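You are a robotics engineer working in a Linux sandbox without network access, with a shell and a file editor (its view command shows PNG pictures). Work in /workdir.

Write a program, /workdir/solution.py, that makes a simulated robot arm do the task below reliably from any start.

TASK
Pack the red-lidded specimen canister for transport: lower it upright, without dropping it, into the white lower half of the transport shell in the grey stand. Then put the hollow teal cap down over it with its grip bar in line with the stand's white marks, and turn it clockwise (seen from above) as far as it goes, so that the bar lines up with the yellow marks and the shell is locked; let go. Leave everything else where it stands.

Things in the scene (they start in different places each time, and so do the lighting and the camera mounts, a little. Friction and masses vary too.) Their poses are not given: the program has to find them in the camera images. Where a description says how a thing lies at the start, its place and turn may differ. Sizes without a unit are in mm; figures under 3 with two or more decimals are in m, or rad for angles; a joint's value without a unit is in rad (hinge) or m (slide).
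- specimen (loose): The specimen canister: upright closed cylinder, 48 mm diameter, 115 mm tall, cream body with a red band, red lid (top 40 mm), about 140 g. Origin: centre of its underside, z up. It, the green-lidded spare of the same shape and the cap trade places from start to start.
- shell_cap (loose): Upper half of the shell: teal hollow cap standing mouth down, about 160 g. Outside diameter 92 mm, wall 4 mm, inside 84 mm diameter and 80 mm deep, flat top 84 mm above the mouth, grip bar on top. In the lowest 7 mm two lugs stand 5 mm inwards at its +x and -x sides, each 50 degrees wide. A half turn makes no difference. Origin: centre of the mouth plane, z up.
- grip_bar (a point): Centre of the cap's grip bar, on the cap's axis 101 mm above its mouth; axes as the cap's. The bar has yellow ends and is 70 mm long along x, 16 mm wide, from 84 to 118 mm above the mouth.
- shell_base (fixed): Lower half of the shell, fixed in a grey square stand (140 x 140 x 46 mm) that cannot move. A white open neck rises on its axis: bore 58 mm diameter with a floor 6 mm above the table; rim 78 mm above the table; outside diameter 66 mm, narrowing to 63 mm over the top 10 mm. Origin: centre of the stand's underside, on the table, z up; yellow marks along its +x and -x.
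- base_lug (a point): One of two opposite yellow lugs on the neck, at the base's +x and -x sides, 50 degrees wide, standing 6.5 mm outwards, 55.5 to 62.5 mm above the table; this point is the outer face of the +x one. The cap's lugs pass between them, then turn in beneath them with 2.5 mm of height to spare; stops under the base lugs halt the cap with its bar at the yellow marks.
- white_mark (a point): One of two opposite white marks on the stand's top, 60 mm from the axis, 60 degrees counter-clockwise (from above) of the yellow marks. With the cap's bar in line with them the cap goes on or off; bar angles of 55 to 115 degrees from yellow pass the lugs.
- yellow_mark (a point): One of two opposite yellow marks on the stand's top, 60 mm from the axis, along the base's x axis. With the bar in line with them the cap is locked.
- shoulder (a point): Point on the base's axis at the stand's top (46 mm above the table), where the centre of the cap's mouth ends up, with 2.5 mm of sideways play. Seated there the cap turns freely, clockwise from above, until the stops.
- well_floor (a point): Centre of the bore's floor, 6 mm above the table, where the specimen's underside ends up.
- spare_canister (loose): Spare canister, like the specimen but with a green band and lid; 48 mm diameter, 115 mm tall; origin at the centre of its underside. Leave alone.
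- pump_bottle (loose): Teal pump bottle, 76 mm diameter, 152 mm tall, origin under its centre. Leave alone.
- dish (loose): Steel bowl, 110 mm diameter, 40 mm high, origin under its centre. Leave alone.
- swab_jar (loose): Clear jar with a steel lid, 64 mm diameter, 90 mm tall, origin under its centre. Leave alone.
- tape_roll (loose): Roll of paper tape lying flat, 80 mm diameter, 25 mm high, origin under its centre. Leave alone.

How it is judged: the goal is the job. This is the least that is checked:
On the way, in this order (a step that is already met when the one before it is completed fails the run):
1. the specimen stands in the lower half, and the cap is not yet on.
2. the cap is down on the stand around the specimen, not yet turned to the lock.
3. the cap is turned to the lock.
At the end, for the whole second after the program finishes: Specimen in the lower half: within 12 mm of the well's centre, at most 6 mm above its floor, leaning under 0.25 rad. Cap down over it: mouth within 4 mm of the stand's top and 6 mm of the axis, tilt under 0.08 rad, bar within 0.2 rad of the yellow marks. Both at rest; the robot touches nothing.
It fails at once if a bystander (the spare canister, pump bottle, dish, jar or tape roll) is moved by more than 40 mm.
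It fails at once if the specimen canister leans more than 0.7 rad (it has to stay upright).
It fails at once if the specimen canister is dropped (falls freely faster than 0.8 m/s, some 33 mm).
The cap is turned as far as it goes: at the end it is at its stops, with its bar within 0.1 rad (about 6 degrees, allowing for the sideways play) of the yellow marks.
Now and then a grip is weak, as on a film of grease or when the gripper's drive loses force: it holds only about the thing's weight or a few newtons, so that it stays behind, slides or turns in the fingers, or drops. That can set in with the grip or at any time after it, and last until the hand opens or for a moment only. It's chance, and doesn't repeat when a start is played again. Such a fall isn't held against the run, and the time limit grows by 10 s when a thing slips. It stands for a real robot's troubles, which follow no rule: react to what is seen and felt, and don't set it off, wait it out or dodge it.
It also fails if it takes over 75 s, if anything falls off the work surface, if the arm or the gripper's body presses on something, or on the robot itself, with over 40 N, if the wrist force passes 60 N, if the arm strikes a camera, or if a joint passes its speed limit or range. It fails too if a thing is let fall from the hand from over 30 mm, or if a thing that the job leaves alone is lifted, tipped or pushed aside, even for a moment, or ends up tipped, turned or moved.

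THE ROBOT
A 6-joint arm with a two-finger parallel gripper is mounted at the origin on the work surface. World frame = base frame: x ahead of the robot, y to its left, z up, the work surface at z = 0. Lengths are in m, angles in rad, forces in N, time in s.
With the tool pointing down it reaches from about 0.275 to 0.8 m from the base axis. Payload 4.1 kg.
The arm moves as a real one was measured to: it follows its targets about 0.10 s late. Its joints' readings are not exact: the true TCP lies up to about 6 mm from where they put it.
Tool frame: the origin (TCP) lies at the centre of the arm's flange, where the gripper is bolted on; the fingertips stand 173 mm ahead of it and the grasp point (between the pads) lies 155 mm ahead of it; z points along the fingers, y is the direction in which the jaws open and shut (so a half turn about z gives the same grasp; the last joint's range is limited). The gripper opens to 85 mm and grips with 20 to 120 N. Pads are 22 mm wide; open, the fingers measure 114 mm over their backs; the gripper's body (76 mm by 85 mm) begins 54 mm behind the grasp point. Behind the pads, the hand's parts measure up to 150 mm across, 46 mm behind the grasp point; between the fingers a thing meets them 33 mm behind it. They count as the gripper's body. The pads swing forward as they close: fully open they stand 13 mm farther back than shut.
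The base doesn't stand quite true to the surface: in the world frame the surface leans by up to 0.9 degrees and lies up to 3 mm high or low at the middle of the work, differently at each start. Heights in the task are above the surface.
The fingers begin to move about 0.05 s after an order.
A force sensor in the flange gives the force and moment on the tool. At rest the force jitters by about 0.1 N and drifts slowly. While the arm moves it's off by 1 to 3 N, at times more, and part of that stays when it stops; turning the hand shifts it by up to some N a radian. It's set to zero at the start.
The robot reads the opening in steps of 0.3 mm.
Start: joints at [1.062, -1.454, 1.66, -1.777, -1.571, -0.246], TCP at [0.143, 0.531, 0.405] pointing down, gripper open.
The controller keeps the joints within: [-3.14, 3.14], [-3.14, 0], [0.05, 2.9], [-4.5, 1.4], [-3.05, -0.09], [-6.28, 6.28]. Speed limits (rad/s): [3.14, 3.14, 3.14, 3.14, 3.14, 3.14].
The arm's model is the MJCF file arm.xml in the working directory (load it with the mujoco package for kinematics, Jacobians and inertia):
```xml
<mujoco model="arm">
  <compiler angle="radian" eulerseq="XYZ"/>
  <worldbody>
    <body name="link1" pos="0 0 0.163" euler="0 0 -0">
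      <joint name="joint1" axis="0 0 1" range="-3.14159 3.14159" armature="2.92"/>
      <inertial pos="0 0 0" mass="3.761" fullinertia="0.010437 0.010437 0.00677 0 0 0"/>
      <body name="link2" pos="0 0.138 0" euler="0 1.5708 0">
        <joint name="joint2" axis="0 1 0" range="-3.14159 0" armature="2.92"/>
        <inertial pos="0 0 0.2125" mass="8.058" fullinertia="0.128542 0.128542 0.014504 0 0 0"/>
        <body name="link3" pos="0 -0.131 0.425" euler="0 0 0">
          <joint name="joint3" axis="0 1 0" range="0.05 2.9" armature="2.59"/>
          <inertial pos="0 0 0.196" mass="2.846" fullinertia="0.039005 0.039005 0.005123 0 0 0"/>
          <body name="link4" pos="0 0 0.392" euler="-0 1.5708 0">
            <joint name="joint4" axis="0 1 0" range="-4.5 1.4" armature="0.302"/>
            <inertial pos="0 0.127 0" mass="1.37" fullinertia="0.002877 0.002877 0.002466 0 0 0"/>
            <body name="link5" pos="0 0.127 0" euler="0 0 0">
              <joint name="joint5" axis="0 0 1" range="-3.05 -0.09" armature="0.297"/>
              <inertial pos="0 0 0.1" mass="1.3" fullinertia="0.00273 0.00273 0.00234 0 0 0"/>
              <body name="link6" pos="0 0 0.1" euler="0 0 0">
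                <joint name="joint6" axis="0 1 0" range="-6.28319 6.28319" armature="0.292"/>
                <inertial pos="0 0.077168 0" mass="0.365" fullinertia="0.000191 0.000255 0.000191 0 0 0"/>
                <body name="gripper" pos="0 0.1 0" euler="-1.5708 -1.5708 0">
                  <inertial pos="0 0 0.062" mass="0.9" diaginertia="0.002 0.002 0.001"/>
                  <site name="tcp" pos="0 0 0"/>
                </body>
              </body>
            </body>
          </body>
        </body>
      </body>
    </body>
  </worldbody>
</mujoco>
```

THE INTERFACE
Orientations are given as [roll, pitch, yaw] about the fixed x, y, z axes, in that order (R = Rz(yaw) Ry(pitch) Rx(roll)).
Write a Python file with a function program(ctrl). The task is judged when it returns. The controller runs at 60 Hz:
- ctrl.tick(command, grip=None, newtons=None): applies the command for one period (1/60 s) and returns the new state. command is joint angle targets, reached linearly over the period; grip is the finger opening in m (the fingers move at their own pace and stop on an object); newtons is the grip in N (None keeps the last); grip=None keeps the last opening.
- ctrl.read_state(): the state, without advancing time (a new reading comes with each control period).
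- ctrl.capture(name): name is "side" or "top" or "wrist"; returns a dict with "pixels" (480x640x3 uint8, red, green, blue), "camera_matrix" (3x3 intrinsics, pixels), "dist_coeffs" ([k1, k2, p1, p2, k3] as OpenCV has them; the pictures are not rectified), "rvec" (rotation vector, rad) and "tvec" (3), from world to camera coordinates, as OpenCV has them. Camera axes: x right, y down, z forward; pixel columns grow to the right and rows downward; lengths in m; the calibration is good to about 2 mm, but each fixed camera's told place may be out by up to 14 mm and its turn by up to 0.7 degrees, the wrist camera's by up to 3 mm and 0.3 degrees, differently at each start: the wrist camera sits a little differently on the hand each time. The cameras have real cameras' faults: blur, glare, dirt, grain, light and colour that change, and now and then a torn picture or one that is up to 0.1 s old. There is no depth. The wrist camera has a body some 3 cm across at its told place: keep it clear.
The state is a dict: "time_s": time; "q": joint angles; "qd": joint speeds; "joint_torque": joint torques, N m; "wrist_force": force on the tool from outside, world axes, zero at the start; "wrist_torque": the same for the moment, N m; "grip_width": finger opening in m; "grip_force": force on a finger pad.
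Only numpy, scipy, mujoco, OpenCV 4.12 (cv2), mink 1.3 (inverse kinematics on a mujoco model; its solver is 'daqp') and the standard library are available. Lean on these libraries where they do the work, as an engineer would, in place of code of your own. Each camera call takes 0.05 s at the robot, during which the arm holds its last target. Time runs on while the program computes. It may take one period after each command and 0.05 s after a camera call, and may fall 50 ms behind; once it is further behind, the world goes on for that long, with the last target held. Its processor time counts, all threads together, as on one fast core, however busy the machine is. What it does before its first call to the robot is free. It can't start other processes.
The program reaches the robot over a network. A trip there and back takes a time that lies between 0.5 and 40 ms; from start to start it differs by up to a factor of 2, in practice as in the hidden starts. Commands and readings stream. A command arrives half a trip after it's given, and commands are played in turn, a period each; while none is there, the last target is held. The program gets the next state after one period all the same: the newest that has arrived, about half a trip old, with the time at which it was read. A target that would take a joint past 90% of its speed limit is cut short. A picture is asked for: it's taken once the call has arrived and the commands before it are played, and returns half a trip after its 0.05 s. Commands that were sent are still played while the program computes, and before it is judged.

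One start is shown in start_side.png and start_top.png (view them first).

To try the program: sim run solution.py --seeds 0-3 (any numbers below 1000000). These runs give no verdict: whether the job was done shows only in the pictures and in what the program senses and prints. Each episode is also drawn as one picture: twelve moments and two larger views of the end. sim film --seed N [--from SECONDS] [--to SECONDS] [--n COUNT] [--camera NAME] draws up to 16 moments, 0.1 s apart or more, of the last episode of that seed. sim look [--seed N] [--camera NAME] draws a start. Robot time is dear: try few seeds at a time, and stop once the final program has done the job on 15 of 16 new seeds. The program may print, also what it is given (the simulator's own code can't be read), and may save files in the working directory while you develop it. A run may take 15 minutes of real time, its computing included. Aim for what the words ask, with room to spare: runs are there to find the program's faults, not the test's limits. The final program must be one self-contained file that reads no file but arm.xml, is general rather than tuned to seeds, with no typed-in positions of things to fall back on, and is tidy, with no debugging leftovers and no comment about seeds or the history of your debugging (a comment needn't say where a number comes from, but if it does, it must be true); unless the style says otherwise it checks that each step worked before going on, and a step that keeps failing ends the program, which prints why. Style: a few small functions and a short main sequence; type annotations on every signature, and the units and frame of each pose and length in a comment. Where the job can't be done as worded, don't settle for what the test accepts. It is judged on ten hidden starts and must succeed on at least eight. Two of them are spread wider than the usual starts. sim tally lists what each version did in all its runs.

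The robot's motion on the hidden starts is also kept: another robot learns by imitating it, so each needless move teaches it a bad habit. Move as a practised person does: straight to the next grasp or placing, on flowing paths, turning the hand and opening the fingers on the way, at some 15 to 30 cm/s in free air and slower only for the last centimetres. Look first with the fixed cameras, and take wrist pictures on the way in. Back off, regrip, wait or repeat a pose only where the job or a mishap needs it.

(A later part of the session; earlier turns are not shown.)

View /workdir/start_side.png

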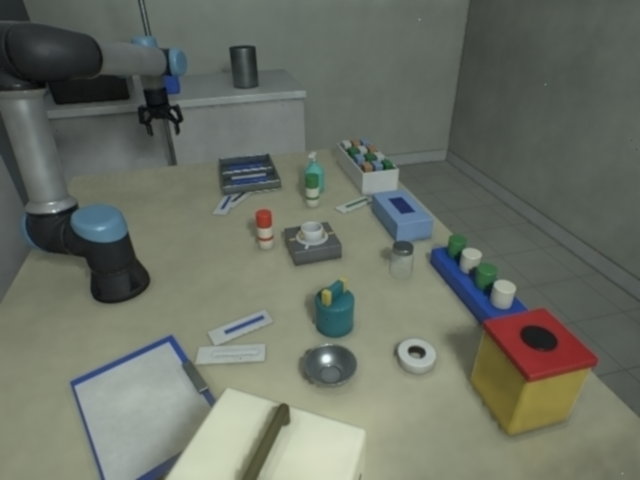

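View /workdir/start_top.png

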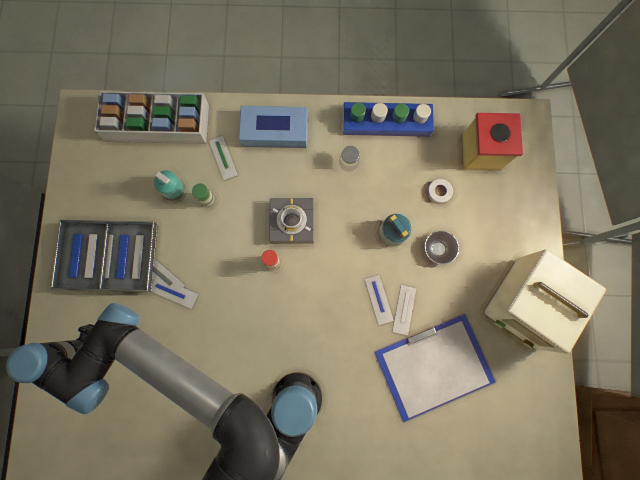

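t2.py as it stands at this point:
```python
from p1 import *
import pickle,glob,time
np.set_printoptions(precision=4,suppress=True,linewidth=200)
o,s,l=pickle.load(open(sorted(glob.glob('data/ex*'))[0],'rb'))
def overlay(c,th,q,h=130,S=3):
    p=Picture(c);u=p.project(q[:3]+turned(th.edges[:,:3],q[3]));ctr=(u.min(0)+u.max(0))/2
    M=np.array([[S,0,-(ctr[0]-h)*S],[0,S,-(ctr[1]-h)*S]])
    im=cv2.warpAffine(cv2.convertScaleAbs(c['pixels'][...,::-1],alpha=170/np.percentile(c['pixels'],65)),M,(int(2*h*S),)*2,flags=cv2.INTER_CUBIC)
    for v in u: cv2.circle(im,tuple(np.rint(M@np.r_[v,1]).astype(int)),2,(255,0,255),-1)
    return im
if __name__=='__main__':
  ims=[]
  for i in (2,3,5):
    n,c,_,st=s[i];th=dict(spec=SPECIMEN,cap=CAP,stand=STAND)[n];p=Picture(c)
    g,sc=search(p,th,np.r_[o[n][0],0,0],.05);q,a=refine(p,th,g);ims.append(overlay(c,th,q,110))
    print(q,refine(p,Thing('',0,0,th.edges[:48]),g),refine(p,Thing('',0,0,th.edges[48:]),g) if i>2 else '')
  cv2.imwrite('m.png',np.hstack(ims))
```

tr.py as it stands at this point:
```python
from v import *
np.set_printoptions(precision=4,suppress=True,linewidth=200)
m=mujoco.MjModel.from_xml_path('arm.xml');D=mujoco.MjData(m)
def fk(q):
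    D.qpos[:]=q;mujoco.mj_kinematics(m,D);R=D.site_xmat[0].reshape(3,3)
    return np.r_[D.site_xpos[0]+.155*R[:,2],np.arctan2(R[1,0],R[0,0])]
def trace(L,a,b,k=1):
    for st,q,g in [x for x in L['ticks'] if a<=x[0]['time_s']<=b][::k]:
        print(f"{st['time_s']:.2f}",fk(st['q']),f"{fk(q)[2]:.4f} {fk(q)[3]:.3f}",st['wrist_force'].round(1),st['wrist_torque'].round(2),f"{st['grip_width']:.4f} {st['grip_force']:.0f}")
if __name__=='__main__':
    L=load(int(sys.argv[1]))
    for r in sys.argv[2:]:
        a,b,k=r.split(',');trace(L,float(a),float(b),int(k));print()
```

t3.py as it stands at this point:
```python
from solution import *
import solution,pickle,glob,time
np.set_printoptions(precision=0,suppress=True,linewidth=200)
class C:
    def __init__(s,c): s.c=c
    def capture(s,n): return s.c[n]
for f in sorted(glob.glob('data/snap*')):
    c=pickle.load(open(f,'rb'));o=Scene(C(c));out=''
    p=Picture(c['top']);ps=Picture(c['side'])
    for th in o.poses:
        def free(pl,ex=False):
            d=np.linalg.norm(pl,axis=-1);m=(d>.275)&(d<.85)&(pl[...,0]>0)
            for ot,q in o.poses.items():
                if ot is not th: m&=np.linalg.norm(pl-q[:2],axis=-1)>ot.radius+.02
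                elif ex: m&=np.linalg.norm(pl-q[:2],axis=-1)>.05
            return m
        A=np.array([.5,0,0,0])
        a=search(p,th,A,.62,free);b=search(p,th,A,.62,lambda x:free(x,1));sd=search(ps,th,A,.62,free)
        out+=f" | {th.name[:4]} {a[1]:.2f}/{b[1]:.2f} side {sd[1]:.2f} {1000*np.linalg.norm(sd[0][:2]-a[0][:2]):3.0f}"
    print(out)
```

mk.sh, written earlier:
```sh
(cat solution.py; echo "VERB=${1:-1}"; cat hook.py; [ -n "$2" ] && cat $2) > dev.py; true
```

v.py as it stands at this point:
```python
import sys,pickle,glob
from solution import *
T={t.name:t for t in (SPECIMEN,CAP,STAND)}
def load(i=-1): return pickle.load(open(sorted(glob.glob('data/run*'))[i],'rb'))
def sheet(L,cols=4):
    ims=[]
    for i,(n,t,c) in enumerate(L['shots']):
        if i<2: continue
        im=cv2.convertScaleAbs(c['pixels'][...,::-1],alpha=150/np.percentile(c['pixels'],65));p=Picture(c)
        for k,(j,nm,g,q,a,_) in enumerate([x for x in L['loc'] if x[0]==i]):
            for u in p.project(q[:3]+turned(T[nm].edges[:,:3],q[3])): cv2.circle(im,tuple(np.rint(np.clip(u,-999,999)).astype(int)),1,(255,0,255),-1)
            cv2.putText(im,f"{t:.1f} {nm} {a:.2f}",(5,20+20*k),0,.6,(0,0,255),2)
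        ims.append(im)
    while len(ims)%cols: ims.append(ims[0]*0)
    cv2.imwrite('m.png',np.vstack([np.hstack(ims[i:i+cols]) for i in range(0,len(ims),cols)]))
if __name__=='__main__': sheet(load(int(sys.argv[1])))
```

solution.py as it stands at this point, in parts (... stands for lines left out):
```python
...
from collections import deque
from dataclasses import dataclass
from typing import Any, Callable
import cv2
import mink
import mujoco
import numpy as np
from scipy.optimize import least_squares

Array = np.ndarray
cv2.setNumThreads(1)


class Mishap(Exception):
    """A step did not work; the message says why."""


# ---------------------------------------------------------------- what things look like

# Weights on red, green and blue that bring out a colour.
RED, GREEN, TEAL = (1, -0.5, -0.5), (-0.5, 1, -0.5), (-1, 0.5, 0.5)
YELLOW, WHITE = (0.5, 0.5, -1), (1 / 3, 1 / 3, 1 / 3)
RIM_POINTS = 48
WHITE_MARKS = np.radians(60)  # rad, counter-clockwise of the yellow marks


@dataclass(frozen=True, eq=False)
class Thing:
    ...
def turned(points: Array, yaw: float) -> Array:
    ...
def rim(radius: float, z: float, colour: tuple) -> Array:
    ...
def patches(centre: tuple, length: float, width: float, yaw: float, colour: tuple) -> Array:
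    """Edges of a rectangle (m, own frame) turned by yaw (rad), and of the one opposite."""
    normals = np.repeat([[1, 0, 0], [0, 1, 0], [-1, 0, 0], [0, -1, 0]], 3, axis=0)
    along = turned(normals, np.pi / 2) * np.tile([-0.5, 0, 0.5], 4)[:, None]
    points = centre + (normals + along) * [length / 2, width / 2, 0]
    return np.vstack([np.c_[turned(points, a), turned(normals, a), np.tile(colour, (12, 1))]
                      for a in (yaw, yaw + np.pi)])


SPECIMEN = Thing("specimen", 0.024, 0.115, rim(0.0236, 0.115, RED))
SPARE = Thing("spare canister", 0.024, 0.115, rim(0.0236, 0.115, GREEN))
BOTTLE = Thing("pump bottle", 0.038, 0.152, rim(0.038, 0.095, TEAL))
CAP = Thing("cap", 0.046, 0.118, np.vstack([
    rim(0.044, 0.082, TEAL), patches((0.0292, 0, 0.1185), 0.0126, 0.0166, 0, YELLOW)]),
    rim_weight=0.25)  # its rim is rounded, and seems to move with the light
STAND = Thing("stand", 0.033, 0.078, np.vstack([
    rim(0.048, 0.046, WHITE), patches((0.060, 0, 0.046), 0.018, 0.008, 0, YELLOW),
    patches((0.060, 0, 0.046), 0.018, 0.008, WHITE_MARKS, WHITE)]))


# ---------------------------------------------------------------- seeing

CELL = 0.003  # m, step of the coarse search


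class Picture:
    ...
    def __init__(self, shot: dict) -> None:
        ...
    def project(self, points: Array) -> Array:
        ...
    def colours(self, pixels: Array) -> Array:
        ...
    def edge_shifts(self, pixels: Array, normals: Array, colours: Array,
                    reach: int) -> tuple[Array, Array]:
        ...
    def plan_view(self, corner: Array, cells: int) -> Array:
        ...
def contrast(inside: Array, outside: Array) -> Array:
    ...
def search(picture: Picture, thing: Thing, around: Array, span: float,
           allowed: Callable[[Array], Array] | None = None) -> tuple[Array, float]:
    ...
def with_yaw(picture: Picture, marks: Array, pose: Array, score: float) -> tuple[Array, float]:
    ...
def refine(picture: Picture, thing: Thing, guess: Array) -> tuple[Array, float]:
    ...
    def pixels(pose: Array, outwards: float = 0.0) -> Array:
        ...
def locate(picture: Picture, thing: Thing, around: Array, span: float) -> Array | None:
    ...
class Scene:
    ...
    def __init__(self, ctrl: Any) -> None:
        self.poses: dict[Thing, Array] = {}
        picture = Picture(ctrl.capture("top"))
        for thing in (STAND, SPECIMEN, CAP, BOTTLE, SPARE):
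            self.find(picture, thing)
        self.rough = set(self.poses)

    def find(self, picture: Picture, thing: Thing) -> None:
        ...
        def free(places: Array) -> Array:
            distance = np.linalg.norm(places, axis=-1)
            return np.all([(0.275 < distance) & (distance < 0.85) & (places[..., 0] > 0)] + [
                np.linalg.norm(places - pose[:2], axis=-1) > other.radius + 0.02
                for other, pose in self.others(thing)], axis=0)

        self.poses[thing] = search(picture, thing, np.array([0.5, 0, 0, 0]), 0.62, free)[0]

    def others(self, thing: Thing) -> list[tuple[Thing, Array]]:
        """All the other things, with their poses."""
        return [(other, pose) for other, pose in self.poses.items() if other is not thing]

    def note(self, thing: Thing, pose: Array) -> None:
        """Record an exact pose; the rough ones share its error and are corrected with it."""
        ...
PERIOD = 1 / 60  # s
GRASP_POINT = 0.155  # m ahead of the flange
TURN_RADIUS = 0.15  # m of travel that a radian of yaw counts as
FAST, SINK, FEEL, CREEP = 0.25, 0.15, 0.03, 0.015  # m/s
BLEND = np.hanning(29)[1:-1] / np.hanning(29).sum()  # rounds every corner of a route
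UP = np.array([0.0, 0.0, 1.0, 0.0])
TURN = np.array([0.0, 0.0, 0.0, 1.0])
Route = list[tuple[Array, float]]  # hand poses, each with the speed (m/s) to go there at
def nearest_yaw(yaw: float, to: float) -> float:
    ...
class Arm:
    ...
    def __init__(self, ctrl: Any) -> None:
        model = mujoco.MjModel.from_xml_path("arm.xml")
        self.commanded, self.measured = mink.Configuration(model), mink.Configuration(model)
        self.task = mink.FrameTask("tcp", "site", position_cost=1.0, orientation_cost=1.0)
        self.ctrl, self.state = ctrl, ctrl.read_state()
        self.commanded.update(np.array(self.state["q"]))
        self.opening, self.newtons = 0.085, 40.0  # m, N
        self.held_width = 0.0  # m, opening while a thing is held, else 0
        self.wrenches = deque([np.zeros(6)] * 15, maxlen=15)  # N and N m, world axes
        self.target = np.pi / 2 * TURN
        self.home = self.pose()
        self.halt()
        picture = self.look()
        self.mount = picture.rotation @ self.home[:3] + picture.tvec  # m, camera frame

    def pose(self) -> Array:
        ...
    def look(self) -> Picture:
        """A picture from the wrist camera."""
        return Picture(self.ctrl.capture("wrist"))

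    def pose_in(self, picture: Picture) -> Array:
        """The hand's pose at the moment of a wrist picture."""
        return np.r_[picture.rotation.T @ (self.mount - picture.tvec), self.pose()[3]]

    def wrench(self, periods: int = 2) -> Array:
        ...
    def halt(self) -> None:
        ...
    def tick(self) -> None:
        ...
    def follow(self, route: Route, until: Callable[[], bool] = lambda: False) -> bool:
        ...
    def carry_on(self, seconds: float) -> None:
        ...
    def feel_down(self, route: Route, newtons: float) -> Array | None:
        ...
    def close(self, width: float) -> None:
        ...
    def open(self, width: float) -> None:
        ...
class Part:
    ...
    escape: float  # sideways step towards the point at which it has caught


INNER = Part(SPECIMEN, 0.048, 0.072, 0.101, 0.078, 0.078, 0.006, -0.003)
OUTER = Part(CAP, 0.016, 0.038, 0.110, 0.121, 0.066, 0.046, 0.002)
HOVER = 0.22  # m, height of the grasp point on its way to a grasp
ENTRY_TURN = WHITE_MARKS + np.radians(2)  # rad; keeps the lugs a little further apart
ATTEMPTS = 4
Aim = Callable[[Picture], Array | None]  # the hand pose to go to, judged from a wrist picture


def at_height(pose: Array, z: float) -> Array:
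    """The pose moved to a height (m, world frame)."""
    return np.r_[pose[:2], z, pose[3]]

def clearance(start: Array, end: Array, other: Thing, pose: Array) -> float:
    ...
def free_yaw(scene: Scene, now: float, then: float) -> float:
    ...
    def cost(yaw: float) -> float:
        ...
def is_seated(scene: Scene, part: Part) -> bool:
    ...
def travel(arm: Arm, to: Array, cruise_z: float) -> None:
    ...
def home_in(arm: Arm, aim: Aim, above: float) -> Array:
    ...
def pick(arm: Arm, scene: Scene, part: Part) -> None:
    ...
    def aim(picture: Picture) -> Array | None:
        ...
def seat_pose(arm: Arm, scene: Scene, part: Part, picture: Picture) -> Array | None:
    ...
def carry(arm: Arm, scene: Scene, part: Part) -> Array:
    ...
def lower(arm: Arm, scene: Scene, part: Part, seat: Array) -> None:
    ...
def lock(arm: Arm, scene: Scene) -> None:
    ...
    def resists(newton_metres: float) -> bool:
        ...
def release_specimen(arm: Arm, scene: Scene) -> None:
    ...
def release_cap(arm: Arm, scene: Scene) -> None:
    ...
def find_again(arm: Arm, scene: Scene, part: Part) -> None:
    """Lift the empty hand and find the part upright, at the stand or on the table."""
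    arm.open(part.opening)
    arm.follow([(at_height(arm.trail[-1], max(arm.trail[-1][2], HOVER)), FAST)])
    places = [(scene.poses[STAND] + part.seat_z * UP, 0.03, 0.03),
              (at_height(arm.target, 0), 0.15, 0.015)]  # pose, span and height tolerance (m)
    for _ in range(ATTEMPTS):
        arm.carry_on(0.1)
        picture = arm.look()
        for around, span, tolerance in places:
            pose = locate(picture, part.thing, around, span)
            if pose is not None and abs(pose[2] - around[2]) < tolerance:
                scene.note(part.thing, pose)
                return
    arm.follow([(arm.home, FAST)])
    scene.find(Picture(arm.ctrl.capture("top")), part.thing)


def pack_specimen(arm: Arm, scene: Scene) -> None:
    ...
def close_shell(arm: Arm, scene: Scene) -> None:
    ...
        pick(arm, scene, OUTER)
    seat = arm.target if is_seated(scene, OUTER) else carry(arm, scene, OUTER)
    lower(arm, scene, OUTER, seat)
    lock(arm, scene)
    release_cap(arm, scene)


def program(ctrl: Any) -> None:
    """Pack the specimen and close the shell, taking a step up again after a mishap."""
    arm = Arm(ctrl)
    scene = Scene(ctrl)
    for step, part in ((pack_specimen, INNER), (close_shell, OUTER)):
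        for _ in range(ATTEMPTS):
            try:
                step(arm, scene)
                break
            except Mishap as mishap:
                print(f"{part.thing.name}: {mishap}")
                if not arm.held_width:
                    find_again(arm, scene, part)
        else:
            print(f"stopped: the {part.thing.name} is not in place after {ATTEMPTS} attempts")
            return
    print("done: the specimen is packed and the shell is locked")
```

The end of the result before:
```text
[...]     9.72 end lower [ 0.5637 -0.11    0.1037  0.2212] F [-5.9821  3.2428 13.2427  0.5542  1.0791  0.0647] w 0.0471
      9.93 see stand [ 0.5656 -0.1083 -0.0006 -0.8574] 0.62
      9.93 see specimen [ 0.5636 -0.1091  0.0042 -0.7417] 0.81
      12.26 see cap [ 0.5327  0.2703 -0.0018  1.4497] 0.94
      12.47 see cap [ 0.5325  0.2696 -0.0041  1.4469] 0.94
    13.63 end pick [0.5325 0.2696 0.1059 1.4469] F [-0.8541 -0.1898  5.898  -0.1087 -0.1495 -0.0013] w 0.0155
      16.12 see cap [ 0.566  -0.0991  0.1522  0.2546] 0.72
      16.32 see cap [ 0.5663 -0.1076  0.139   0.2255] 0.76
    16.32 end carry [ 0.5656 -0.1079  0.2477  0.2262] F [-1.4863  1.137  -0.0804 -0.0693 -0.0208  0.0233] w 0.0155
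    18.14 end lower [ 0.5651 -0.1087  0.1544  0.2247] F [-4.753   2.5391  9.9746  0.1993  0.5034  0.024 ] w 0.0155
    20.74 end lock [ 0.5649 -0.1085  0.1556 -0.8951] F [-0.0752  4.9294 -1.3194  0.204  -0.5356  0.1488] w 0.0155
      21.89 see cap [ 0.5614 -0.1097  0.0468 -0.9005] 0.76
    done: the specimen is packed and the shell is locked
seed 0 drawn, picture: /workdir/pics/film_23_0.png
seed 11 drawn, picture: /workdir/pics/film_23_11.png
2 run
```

```bash
cd /workdir; cat > t4.py <<'E'
from solution import *
from t2 import overlay
import pickle,glob
np.set_printoptions(precision=1,suppress=True,linewidth=200)
DARK=(-1/3,)*3
E_=np.array([[x,s*y,-.005,nx,-s*ny,0,*DARK] for s in(1,-1) for x,y,nx,ny in [(.011,y,1,0) for y in (.0445,.046,.0475)]+[(x,.0427,0,1) for x in (-.006,-.002,.002,.006)]])
F=Thing('f',0,0,E_)
home=np.array([0.14286509,0.53110627,0.24970654,1.30800367]);R=[];ims=[]
for f in sorted(glob.glob('data/snap*')):
    c=pickle.load(open(f,'rb'))['wrist'];p=Picture(c)
    q,a=refine(p,F,home);d=turned((q-home)[:3],-home[3])*1000;R.append(d);print(d,round(q[3]-home[3],3),round(a,2))
    im=c['pixels'][...,::-1].copy()
    for u in p.project(q[:3]+turned(E_[:,:3],q[3])): cv2.circle(im,tuple(np.rint(u).astype(int)),1,(255,0,255),-1)
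    ims.append(cv2.resize(im[300:420,150:530],None,fx=1.4,fy=1.4))
print(np.mean(R,0),np.std(R,0))
cv2.imwrite('m.png',np.vstack([np.hstack(ims[i:i+4]) for i in range(0,16,4)]))
E
python t4.py
```

View /workdir/m.png

```text
[-3.3  0.2  1. ] 0.002 1.0
[-3.6  3.1  0.4] 0.016 0.86
[-4.   0.7 -0.4] -0.005 1.0
[-1.2  1.1 -2.3] 0.001 1.0
[-1.4  1.   1.3] -0.001 1.0
[ 0.4  0.4 -1.4] -0.004 1.0
[-1.7  1.9  0.7] 0.001 1.0
[-1.7  0.2  2.1] 0.0 1.0
[-2.4  2.1  0.5] -0.004 1.0
[-1.7 -0.1  0.7] -0.001 1.0
[-3.5  3.  -1.4] 0.002 1.0
[-4.1  0.2 -0.8] -0.004 1.0
[-0.7  1.3  1.7] -0.001 1.0
[-1.6 -0.4  1.4] -0.004 1.0
[-3.   0.4  0.6] -0.001 1.0
[-1.1  3.8  1.9] -0.001 1.0
[-2.2  1.2  0.4] [1.3 1.2 1.3]
```

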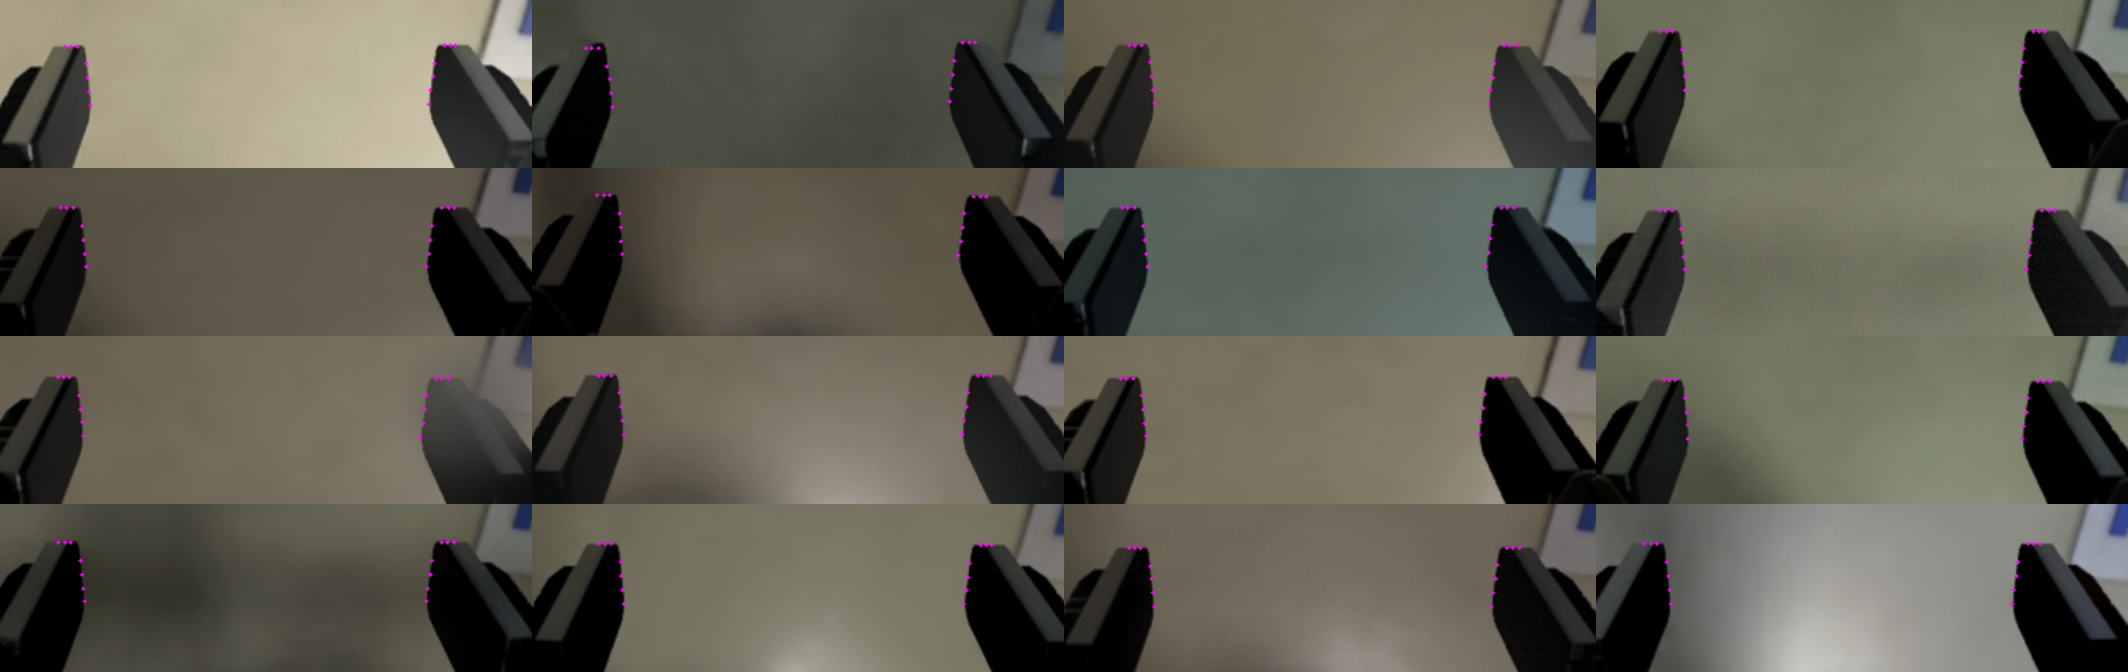

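```bash
cd /workdir; cat > t5.py <<'E'
from v import *
from tr import fk
np.set_printoptions(precision=1,suppress=True,linewidth=200)
DARK=(-1/3,)*3
E_=np.array([[x,s*y,-.005,nx,-s*ny,0,*DARK] for s in(1,-1) for x,y,nx,ny in [(.011,y,1,0) for y in (.0445,.046,.0475)]+[(x,.0427,0,1) for x in (-.006,-.002,.002,.006)]])
F=Thing('f',0,0,E_);home=np.array([0.14286509,0.53110627,0.24970654,1.30800367])
sq=np.array([[*turned(np.array([.07,t,.046]),a),*turned(np.array([1,0,0.]),a),-.5,-.5,1] for a in np.arange(4)*np.pi/2 for t in np.linspace(-.06,.06,12)])
S=Thing('s',0,0,np.vstack([sq,STAND.edges[48:]]))
for i in range(6):
    L=load(i);q,a=refine(Picture(L['shots'][0][2]),F,home);d=turned((q-home)[:3],-home[3])*1000
    j,_,_,s1,_,t1=[x for x in L['loc'] if x[1]=='stand'][-1]
    yaw=lambda t:fk([x for x in L['ticks'] if x[0]['time_s']<=t][-1][0]['q'])[3]
    s1,a1=refine(Picture(L['shots'][j][2]),S,s1);s2,a2=refine(Picture(L['shots'][-1][2]),S,s1);s2,a2=refine(Picture(L['shots'][-1][2]),S,s2)
    c=lambda v:v[0]+1j*v[1]
    e=1000*c(s2-s1)/(np.exp(1j*yaw(99))-np.exp(1j*yaw(t1)))
    print(i,d,np.round(e,1),round(a1,2),round(a2,2),1000*(s2-s1)[2:])
E
python t5.py
```

```text
0 [-3.6  3.1  0.4] (-1.4+2.4j) 0.58 0.66 [-2.3 -1.6]
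1 [ 0.4  0.4 -1.4] (2.1+0.2j) 0.41 0.6 [-2.2  3.1]
2 [-4.1  0.2 -0.8] (-1.6+0.5j) 0.56 0.52 [ 0.1 12.5]
3 [-3.3  0.2  1. ] (-1.4+2.1j) 0.54 0.51 [-1.9  1.4]
4 [-4.1  0.2 -0.8] (-1.5+0.1j) 0.54 0.53 [ 0.1 14.4]
5 [-3.3  0.2  1. ] (-2.4+0.8j) 0.54 0.51 [-1.7  0.3]
```

```bash
cd /workdir; python - <<'E'
s=open('solution.py').read()
s=s.replace("YELLOW, WHITE = (0.5, 0.5, -1), (1 / 3, 1 / 3, 1 / 3)","SEA_GREEN, YELLOW = (-0.7, 1, -0.3), (0.5, 0.5, -1)\nWHITE, BLACK = (1 / 3,) * 3, (-1 / 3,) * 3")
s=s.replace("rim(0.038, 0.095, TEAL)","rim(0.038, 0.095, SEA_GREEN)")
s=s.replace('''WHITE_MARKS, WHITE)]))
''','''WHITE_MARKS, WHITE)]))
# The inner and front edges of the open fingertips, about the grasp point with z up.
FINGERTIPS = Thing("fingertips", 0.057, 0.0, np.array(
    [[x, side * 0.0427, -0.005, 0, -side, 0, *BLACK]
     for side in (1, -1) for x in (-0.007, -0.003, 0.001, 0.005)]
    + [[0.009, side * y, -0.005, 1, 0, 0, *BLACK]
       for side in (1, -1) for y in (0.0445, 0.046, 0.0475)]))
''')
s=s.replace('''        picture = self.look()
        self.mount = picture.rotation @ self.home[:3] + picture.tvec  # m, camera frame
''','''        self.calibrate_camera()

    def calibrate_camera(self) -> None:
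        """Measure how the wrist camera really sits, from where it sees the open fingertips."""
        picture = Picture(self.ctrl.capture("wrist"))
        seen, agreeing = refine(picture, FINGERTIPS, self.home)
        error = (seen - self.home)[:3]
        trusted = agreeing > 0.7 and np.abs(error).max() < 0.006
        self.camera_error = picture.rotation @ error * trusted  # m, camera frame
        self.grasp_point = (picture.rotation @ self.home[:3] + picture.tvec
                            + self.camera_error)  # m, camera frame
''')
s=s.replace('''        return Picture(self.ctrl.capture("wrist"))

    def pose_in''','''        picture = Picture(self.ctrl.capture("wrist"))
        picture.tvec += self.camera_error
        return picture

    def pose_in''')
s=s.replace("self.mount - picture.tvec","self.grasp_point - picture.tvec")
a=s.index('        self.poses: dict');b=s.index('    def others(')
s=s[:a]+'''        self.ctrl = ctrl
        self.poses: dict[Thing, Array] = {}
        self.survey([STAND, SPECIMEN, CAP, BOTTLE, SPARE])
        self.rough = set(self.poses)

    def survey(self, things: list[Thing]) -> None:
        """Find things upright on the table; raises Mishap if one that the job needs isn't."""
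        for _ in range(ATTEMPTS):
            picture = Picture(self.ctrl.capture("top"))
            missing = [thing.name for thing in things
                       if self.find(picture, thing) < 0.55 and thing not in (BOTTLE, SPARE)]
            if not missing:
                return
            self.poses = {thing: pose for thing, pose in self.poses.items() if thing not in things}
        raise Mishap(f"the top camera sees no {' or '.join(missing)} standing on the table")

    def find(self, picture: Picture, thing: Thing) -> float:
        """Record a thing's likeliest free place within the arm's reach; returns its score."""
        def free(places: Array) -> Array:
            distance = np.linalg.norm(places, axis=-1)
            return np.all([(0.275 < distance) & (distance < 0.85) & (places[..., 0] > 0)] + [
                np.linalg.norm(places - pose[:2], axis=-1) > other.radius + 0.02
                for other, pose in self.others(thing)], axis=0)

        self.poses[thing], score = search(picture, thing, np.array([0.5, 0, 0, 0]), 0.62, free)
        return score

'''+s[b:]
s=s.replace("ATTEMPTS = 4\n","").replace("cv2.setNumThreads(1)\n","ATTEMPTS = 4  # of any step, before the program gives up\ncv2.setNumThreads(1)\n")
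s=s.replace('scene.find(Picture(arm.ctrl.capture("top")), part.thing)','scene.survey([part.thing])')
s=s[:s.index('def program(')]+'''def persist(step: Callable[[Arm, Scene], None], arm: Arm, scene: Scene, part: Part) -> None:
    """Do a step, taking it up again after a mishap; raises Mishap if it keeps failing."""
    for _ in range(ATTEMPTS):
        try:
            return step(arm, scene)
        except Mishap as mishap:
            print(f"{part.thing.name}: {mishap}")
            if not arm.held_width:
                find_again(arm, scene, part)
    raise Mishap(f"the {part.thing.name} is not in place after {ATTEMPTS} attempts")


def program(ctrl: Any) -> None:
    """Pack the specimen, then close and lock the shell."""
    try:
        arm, scene = Arm(ctrl), Scene(ctrl)
        persist(pack_specimen, arm, scene, INNER)
        persist(close_shell, arm, scene, OUTER)
        print("done: the specimen is packed and the shell is locked")
    except Mishap as mishap:
        print(f"stopped: {mishap}")
'''
open('solution.py','w').write(s)
E
sed -i 's/T={t.name:t for t in (SPECIMEN,CAP,STAND)}/T={t.name:t for t in (SPECIMEN,CAP,STAND,FINGERTIPS)}/' v.py
python t3.py | cut -d'|' -f5; sh mk.sh; sim run dev.py --seeds 11,20-24 | grep -v drawn
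```

```text
 pump 0.60/0.26 side 0.38 873 
 pump 0.61/0.22 side 0.39 731 
 pump 0.62/0.27 side 0.45   3 
 pump 0.61/0.20 side 0.43  42 
 pump 0.66/0.19 side 0.41  43 
 pump 0.62/0.23 side 0.35  51 
 pump 0.59/0.20 side 0.39  26 
 pump 0.56/0.21 side 0.41  51 
 pump 0.65/0.24 side 0.49  76 
 pump 0.67/0.23 side 0.38  37 
 pump 0.60/0.22 side 0.42 108 
 pump 0.47/0.17 side 0.39  30 
 pump 0.65/0.23 side 0.36 194 
 pump 0.62/0.23 side 0.42 822 
 pump 0.66/0.21 side 0.40 176 
 pump 0.61/0.24 side 0.41 864 
seed 11: ran (23.17 s, 0.11 s of it while the program computed)
  peaks (forces smoothed over 0.04 s; joint_speed as a share of its limit): {'wrist_N': 11.54, 'joint_speed': 0.34}
  printed:
      0.00 see fingertips [0.1421 0.5291 0.2489 1.3041] 1.00
      3.98 see specimen [ 0.4199 -0.3112 -0.0041 -0.0856] 1.00
      4.17 see specimen [ 0.4201 -0.3106 -0.0032 -0.0463] 1.00
    5.43 end pick [ 0.4201 -0.3107  0.0978  0.7844] F [-1.9295  1.4012  8.6431  0.3416  0.2476  0.0208] w 0.0471
      7.30 see specimen [ 0.5643 -0.1207  0.1348  0.3812] 0.92
      7.30 see stand [ 0.5682 -0.1088 -0.0012 -0.8589] 0.78
      7.50 see specimen [ 0.5694 -0.113   0.1169  0.271 ] 0.85
      7.50 see stand [ 0.5678 -0.1088 -0.0012 -0.8615] 0.76
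    7.50 end carry [ 0.5677 -0.1135  0.2166  0.2117] F [-2.5269  1.8887 -0.6741 -0.0085 -0.052   0.0266] w 0.0471
    9.81 end lower [ 0.5662 -0.1092  0.1042  0.2208] F [-6.2194  3.897  14.6253  0.7435  1.2319  0.045 ] w 0.0471
      10.01 see stand [ 0.5677 -0.108   0.0004 -0.8578] 0.61
      10.01 see specimen [ 0.5656 -0.1084  0.0049 -0.7733] 0.81
      12.34 see cap [0.533  0.273  0.0021 1.4412] 0.75
      12.55 see cap [ 0.533   0.2717 -0.0034  1.4476] 0.99
      12.75 see cap [ 0.5328  0.2717 -0.0027  1.4481] 0.97
    13.84 end pick [0.5328 0.2717 0.1073 1.4481] F [-1.0008  0.0119  5.7419 -0.0746 -0.0653 -0.0156] w 0.0155
      16.32 see cap [ 0.5673 -0.0972  0.152   0.2578] 0.74
      16.52 see cap [ 0.5682 -0.1073  0.1393  0.2246] 0.74
    16.52 end carry [ 0.5676 -0.1075  0.2486  0.2263] F [-2.2191  0.7268  0.0303 -0.0729 -0.0266  0.0199] w 0.0152
    18.37 end lower [ 0.5672 -0.1082  0.1558  0.2243] F [-4.4741  2.3416  9.779   0.1909  0.5208  0.0182] w 0.0155
    20.63 end lock [ 0.5675 -0.1078  0.1571 -0.8692] F [ 4.6526  4.936  -2.9875  0.5029 -2.1461  0.2498] w 0.0152
      21.77 see cap [ 0.5666 -0.1073  0.0451 -0.8519] 0.78
    done: the specimen is packed and the shell is locked
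seed 20: ran (21.47 s, 0.07 s of it while the program computed)
  peaks (forces smoothed over 0.04 s; joint_speed as a share of its limit): {'wrist_N': 14.08, 'joint_speed': 0.32}
  printed:
      0.00 see fingertips [0.142  0.5318 0.2508 1.3079] 1.00
      2.38 see specimen [ 0.5947  0.3678 -0.0059 -0.2369] 1.00
      2.60 see specimen [ 0.5885  0.3708 -0.0025 -0.2117] 1.00
      2.81 see specimen [ 0.5884  0.371  -0.0024 -0.1181] 1.00
    3.94 end pick [0.5885 0.371  0.0988 0.7844] F [2.0954 0.5211 4.8588 0.0569 0.1035 0.0557] w 0.0471
      6.74 see specimen [ 0.5405 -0.0973  0.1342  0.9642] 0.88
      6.74 see stand [ 0.5231 -0.107   0.002   0.0257] 0.75
      6.95 see specimen [ 0.5392 -0.108   0.1182  1.0174] 0.85
      6.95 see stand [ 0.5234 -0.1066  0.0026  0.0294] 0.75
    6.95 end carry [ 0.5388 -0.1086  0.2184  1.1159] F [ 0.659  -0.6068  0.0063 -0.0882 -0.0583  0.0166] w 0.0471
    9.33 end lower [ 0.5231 -0.1072  0.1078  1.1116] F [-2.4964  4.2663 17.2045  1.0432  1.2531 -0.0163] w 0.0471
      9.53 see stand [ 0.5239 -0.1061  0.0037  0.0319] 0.61
      9.53 see specimen [ 0.5246 -0.1042  0.0089  0.0869] 0.79
      11.38 see cap [ 0.4376  0.1315  0.003  -0.9428] 0.92
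      11.59 see cap [ 0.4377  0.1315  0.0026 -0.9412] 0.96
    12.73 end pick [0.4378 0.1315 0.1127 2.2004] F [-2.3805 -1.6907  2.6303  0.2445 -0.2355 -0.0454] w 0.0152
      14.68 see cap [ 0.5203 -0.0955  0.153   1.1662] 0.69
      14.89 see cap [ 0.5236 -0.1058  0.1399  1.1194] 0.69
    14.89 end carry [ 0.5236 -0.1055  0.2525  1.1174] F [ 0.8354 -0.0279 -0.7484 -0.0826 -0.0537  0.0237] w 0.0152
    16.67 end lower [ 0.5241 -0.106   0.1627  1.114 ] F [-2.2697  0.9913 12.8694  0.2389  0.7985  0.067 ] w 0.0152
    19.00 end lock [ 0.524  -0.1053  0.1637  0.0148] F [10.4903  1.1574 -4.4957  1.4368 -1.1486  0.408 ] w 0.0152
      20.12 see cap [ 0.5204 -0.1029  0.049   0.0273] 0.79
    done: the specimen is packed and the shell is locked
seed 21: ran (23.92 s, 0.09 s of it while the program computed)
  peaks (forces smoothed over 0.04 s; joint_speed as a share of its limit): {'wrist_N': 15.99, 'joint_speed': 0.4}
  printed:
      0.00 see fingertips [0.1423 0.5327 0.2504 1.306 ] 1.00
      4.32 see specimen [ 0.414  -0.3849  0.0092 -0.2816] 1.00
      4.52 see specimen [ 0.4144 -0.3848  0.0097 -0.4903] 1.00
    5.68 end pick [ 0.4144 -0.3848  0.1108  0.8717] F [-0.5747  1.5412  9.3873  0.5383  0.4846  0.0148] w 0.0471
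      8.15 see specimen [ 0.4791 -0.0013  0.1437  0.4123] 0.92
      8.15 see stand [ 0.4782  0.0043  0.0034 -0.7471] 0.80
      8.36 see specimen [0.4806 0.0078 0.1278 0.3877] 0.92
      8.36 see stand [ 0.478   0.0041  0.0039 -0.7503] 0.72
    8.36 end carry [0.48   0.0074 0.2294 0.35  ] F [ 0.7871 -1.8798 -0.7437  0.0762 -0.0022  0.0565] w 0.0471
      9.19 see specimen [0.4792 0.0047 0.0833 0.3854] 0.88
      9.19 see stand [ 0.4779  0.0044  0.0043 -0.7504] 0.73
    12.22 end lower [0.4801 0.0035 0.1131 0.3319] F [-4.1549  0.7747 17.0881  0.6585  1.3548  0.0492] w 0.0471
      12.43 see stand [ 0.4777  0.0048  0.0042 -0.7482] 0.60
      12.43 see specimen [ 0.4798  0.0037  0.011  -0.7423] 0.90
      14.08 see cap [ 0.4928  0.2216  0.0039 -0.2693] 0.88
      14.28 see cap [ 0.4925  0.2219  0.0039 -0.2785] 0.90
    15.38 end pick [ 0.4925  0.2219  0.114  -0.2785] F [-0.4399 -0.873   3.8662  0.0194  0.2034  0.0521] w 0.0152
      17.20 see cap [0.4783 0.0138 0.1548 0.299 ] 0.72
      17.41 see cap [0.4775 0.005  0.1424 0.3286] 0.72
    17.41 end carry [0.4778 0.0052 0.2525 0.3319] F [-0.1056 -2.3149 -1.5457 -0.0255  0.0158  0.0511] w 0.0152
    19.18 end lower [0.4783 0.005  0.1615 0.334 ] F [-0.8072  1.388  12.7324  0.4879  0.7184 -0.0294] w 0.0152
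    21.46 end lock [ 0.4783  0.0052  0.1628 -0.7614] F [ 2.1297 -1.1497 -2.7748  0.5341 -1.3343  0.2911] w 0.0152
      22.57 see cap [ 0.4794  0.006   0.0524 -0.7428] 0.75
    done: the specimen is packed and the shell is locked
seed 22: ran (21.45 s, 0.17 s of it while the program computed)
  peaks (forces smoothed over 0.04 s; joint_speed as a share of its limit): {'wrist_N': 8.61, 'joint_speed': 0.33}
  printed:
      0.00 see fingertips [0.142  0.5305 0.2487 1.3086] 1.00
      2.34 see specimen [ 0.5692  0.3723 -0.0062 -0.372 ] 1.00
      2.54 see specimen [ 0.5631  0.375  -0.0028 -0.5193] 1.00
      2.75 see specimen [ 0.563   0.3752 -0.0022 -0.6163] 1.00
    3.85 end pick [0.563  0.3752 0.0988 0.8717] F [-1.6576  2.683   6.0073  0.2506  0.2756 -0.0078] w 0.0471
      6.58 see specimen [ 0.6044 -0.0775  0.1351  1.3151] 0.85
      6.58 see stand [ 0.6001 -0.0903  0.0004  0.2642] 0.73
      6.79 see specimen [ 0.6053 -0.0891  0.1198  1.3246] 0.83
      6.79 see stand [ 0.6001 -0.0899  0.0009  0.2667] 0.77
    6.79 end carry [ 0.6051 -0.0891  0.2198  1.3259] F [-0.7738 -1.164  -0.054  -0.0559 -0.0176 -0.0025] w 0.0471
    9.18 end lower [ 0.6001 -0.0899  0.1062  1.3489] F [-2.26    2.2428 10.2987  0.467   0.7825 -0.0258] w 0.0471
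      9.38 see stand [ 0.6    -0.0897  0.0015  0.2668] 0.68
      9.38 see specimen [ 0.5996 -0.0894  0.0063  0.319 ] 0.81
      11.31 see cap [ 0.6077 -0.366   0.0036 -0.136 ] 0.90
      11.52 see cap [ 0.6081 -0.366   0.0045 -0.1256] 0.96
    12.62 end pick [ 0.6081 -0.366   0.1145 -0.1257] F [-0.5351  2.765   5.2263 -0.1449  0.2553  0.0418] w 0.0152
      14.65 see cap [ 0.6003 -0.0995  0.1517  1.2997] 0.67
      14.86 see cap [ 0.5999 -0.0908  0.1393  1.3485] 0.71
    14.86 end carry [ 0.6    -0.0902  0.2498  1.3458] F [-0.4964 -0.1552 -1.2348  0.0229  0.0175  0.0185] w 0.0152
    16.62 end lower [ 0.6004 -0.0891  0.1589  1.349 ] F [-1.6214  2.3418 10.6425  0.3375  0.6936 -0.0622] w 0.0152
    18.91 end lock [ 0.6001 -0.0888  0.16    0.2537] F [-0.1374  3.5505 -1.8327  0.6438 -0.1338  0.3134] w 0.0152
      20.04 see cap [ 0.5996 -0.0879  0.0482  0.2763] 0.85
    done: the specimen is packed and the shell is locked
seed 23: ran (32.64 s)
  peaks (forces smoothed over 0.04 s; joint_speed as a share of its limit): {'wrist_N': 15.28, 'joint_speed': 0.32}
  printed:
      0.00 see fingertips [0.1421 0.531  0.2521 1.3048] 1.00
      3.83 see specimen [ 0.4415 -0.259   0.0034 -0.2173] 1.00
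      4.03 see specimen [ 0.4418 -0.2584  0.0045 -0.2521] 1.00
    5.21 end pick [ 0.4418 -0.2585  0.1055  0.8717] F [-0.0825 -1.8259  8.6681  0.2791  0.2522  0.0719] w 0.0471
      7.03 see specimen [ 0.6208 -0.1167  0.1405  0.5549] 0.94
      7.03 see stand [ 0.6266 -0.1088  0.0059 -0.7078] 0.78
      7.23 see specimen [ 0.6286 -0.1104  0.1249  0.52  ] 0.96
      7.23 see stand [ 0.6261 -0.1088  0.0055 -0.7103] 0.78
    7.23 end carry [ 0.627  -0.1114  0.2242  0.3519] F [-0.6703 -5.5083 -0.3953  0.0335 -0.061   0.106 ] w 0.0471
      8.10 see specimen [ 0.6267 -0.1084  0.0839  0.5385] 0.94
      8.10 see stand [ 0.6262 -0.1086  0.0059 -0.7112] 0.76
      9.80 see specimen [ 0.6293 -0.1093  0.0846  0.5179] 0.98
      9.80 see stand [ 0.6262 -0.1085  0.0058 -0.7112] 0.74
      11.46 see specimen [ 0.6323 -0.1096  0.085   0.5314] 0.96
      11.46 see stand [ 0.6262 -0.1085  0.0057 -0.7112] 0.74
      13.07 see specimen [ 0.6352 -0.11    0.085   0.5393] 0.94
      13.07 see stand [ 0.6262 -0.1084  0.0055 -0.7114] 0.72
    13.96 end lower [ 0.6355 -0.1126  0.1979  0.3707] F [-1.3561 -6.0324 -2.1668 -0.0163 -0.0224  0.1194] w 0.0471
    specimen: it keeps catching on the way down
      14.86 see specimen [ 0.6324 -0.1097  0.2288  0.5211] 0.98
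      14.86 see stand [ 0.6256 -0.1094  0.0039 -0.7111] 0.80
      15.07 see specimen [ 0.6284 -0.1077  0.2203  0.511 ] 0.98
      15.07 see stand [ 0.6258 -0.1094  0.0039 -0.7109] 0.80
    15.07 end carry [ 0.6269 -0.1087  0.3196  0.3707] F [-1.4127 -6.4728 -0.5211  0.0239  0.0111  0.091 ] w 0.0471
      16.35 see specimen [ 0.6263 -0.1091  0.0843  0.5381] 0.98
      16.35 see stand [ 0.6262 -0.1087  0.0059 -0.7108] 0.76
    19.44 end lower [ 0.6275 -0.1087  0.1123  0.3714] F [-4.0029 -5.0097  9.8449  0.3241  0.7386  0.1251] w 0.0471
      19.64 see stand [ 0.6264 -0.1081  0.0066 -0.7079] 0.60
      19.64 see specimen [ 0.6279 -0.1079  0.0124 -0.5581] 0.85
      22.07 see cap [0.5315 0.2932 0.0051 0.3282] 0.85
      22.27 see cap [0.5311 0.2934 0.0048 0.3241] 0.94
    23.38 end pick [0.5311 0.2934 0.1148 0.3241] F [-2.4384 -5.8476  4.5273 -0.2769  0.1179  0.1104] w 0.0152
      25.97 see cap [ 0.6234 -0.0967  0.1568  0.3669] 0.65
      26.17 see cap [ 0.6258 -0.1077  0.1443  0.3691] 0.68
    26.17 end carry [ 0.6263 -0.1075  0.2562  0.3738] F [-1.9695 -6.3435 -1.8234 -0.0464 -0.0322  0.1087] w 0.0152
    27.95 end lower [ 0.627  -0.108   0.165   0.3743] F [-2.6236 -4.3916  8.3089  0.2207  0.4404  0.0634] w 0.0152
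    30.18 end lock [ 0.6269 -0.1078  0.1661 -0.7162] F [-6.8326 -7.8927 -2.0131  0.1463 -0.527   0.2517] w 0.0152
      31.28 see cap [ 0.6252 -0.1071  0.0521 -0.6899] 0.74
    done: the specimen is packed and the shell is locked
seed 24: ran (20.55 s)
  peaks (forces smoothed over 0.04 s; joint_speed as a share of its limit): {'wrist_N': 11.27, 'joint_speed': 0.32}
  printed:
      0.00 see fingertips [0.1402 0.5345 0.2485 1.3085] 1.00
      2.16 see specimen [ 0.4359  0.1788  0.0002 -0.0589] 1.00
      2.38 see specimen [ 0.4359  0.1791  0.001  -0.0087] 1.00
    3.67 end pick [0.436  0.1791 0.1022 1.2208] F [-0.5036  0.3842  3.9682 -0.022  -0.0481 -0.0153] w 0.0471
      5.58 see specimen [ 0.5542 -0.0409  0.138   1.0576] 0.88
      5.58 see stand [ 0.5574 -0.056   0.0018 -0.006 ] 0.71
      5.79 see specimen [ 0.5593 -0.0506  0.1217  1.103 ] 0.88
      5.79 see stand [ 0.5574 -0.0556  0.0018 -0.0005] 0.73
    5.79 end carry [ 0.5586 -0.0517  0.2217  1.1162] F [ 0.5305  0.3478 -0.5469 -0.0572 -0.0437 -0.0116] w 0.0471
    8.15 end lower [ 0.5568 -0.0567  0.1068  1.0817] F [-4.564   2.9547 14.5079  0.616   1.3515 -0.0102] w 0.0471
      8.35 see stand [ 0.5577 -0.0555  0.0035  0.0059] 0.59
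      8.35 see specimen [ 0.5573 -0.0552  0.008  -0.0689] 0.81
      10.26 see cap [ 0.5245 -0.3229 -0.001   0.1638] 0.93
      10.47 see cap [ 0.5246 -0.3228 -0.0005  0.1755] 0.94
    11.62 end pick [ 0.5247 -0.3228  0.1096  0.1755] F [ 1.4101  1.3889  1.6481 -0.0756 -0.0033 -0.0757] w 0.0152
      13.66 see cap [ 0.5565 -0.0667  0.155   1.0493] 0.61
      13.88 see cap [ 0.5577 -0.0562  0.1421  1.0867] 0.62
    13.88 end carry [ 0.5577 -0.0561  0.2524  1.0856] F [ 0.1228 -0.0689  0.1042  0.0111 -0.0035 -0.0109] w 0.0152
    15.73 end lower [ 0.5579 -0.0553  0.1591  1.088 ] F [-3.1987  1.7953 11.4761  0.2052  0.7129 -0.0152] w 0.0152
    18.05 end lock [ 0.5576 -0.0554  0.1603 -0.0101] F [ 1.7081  1.2531 -1.4591 -0.4896  0.1899  0.1889] w 0.0152
      19.18 see cap [ 0.5571 -0.057   0.0492  0.0163] 0.83
    done: the specimen is packed and the shell is locked
6 run
```

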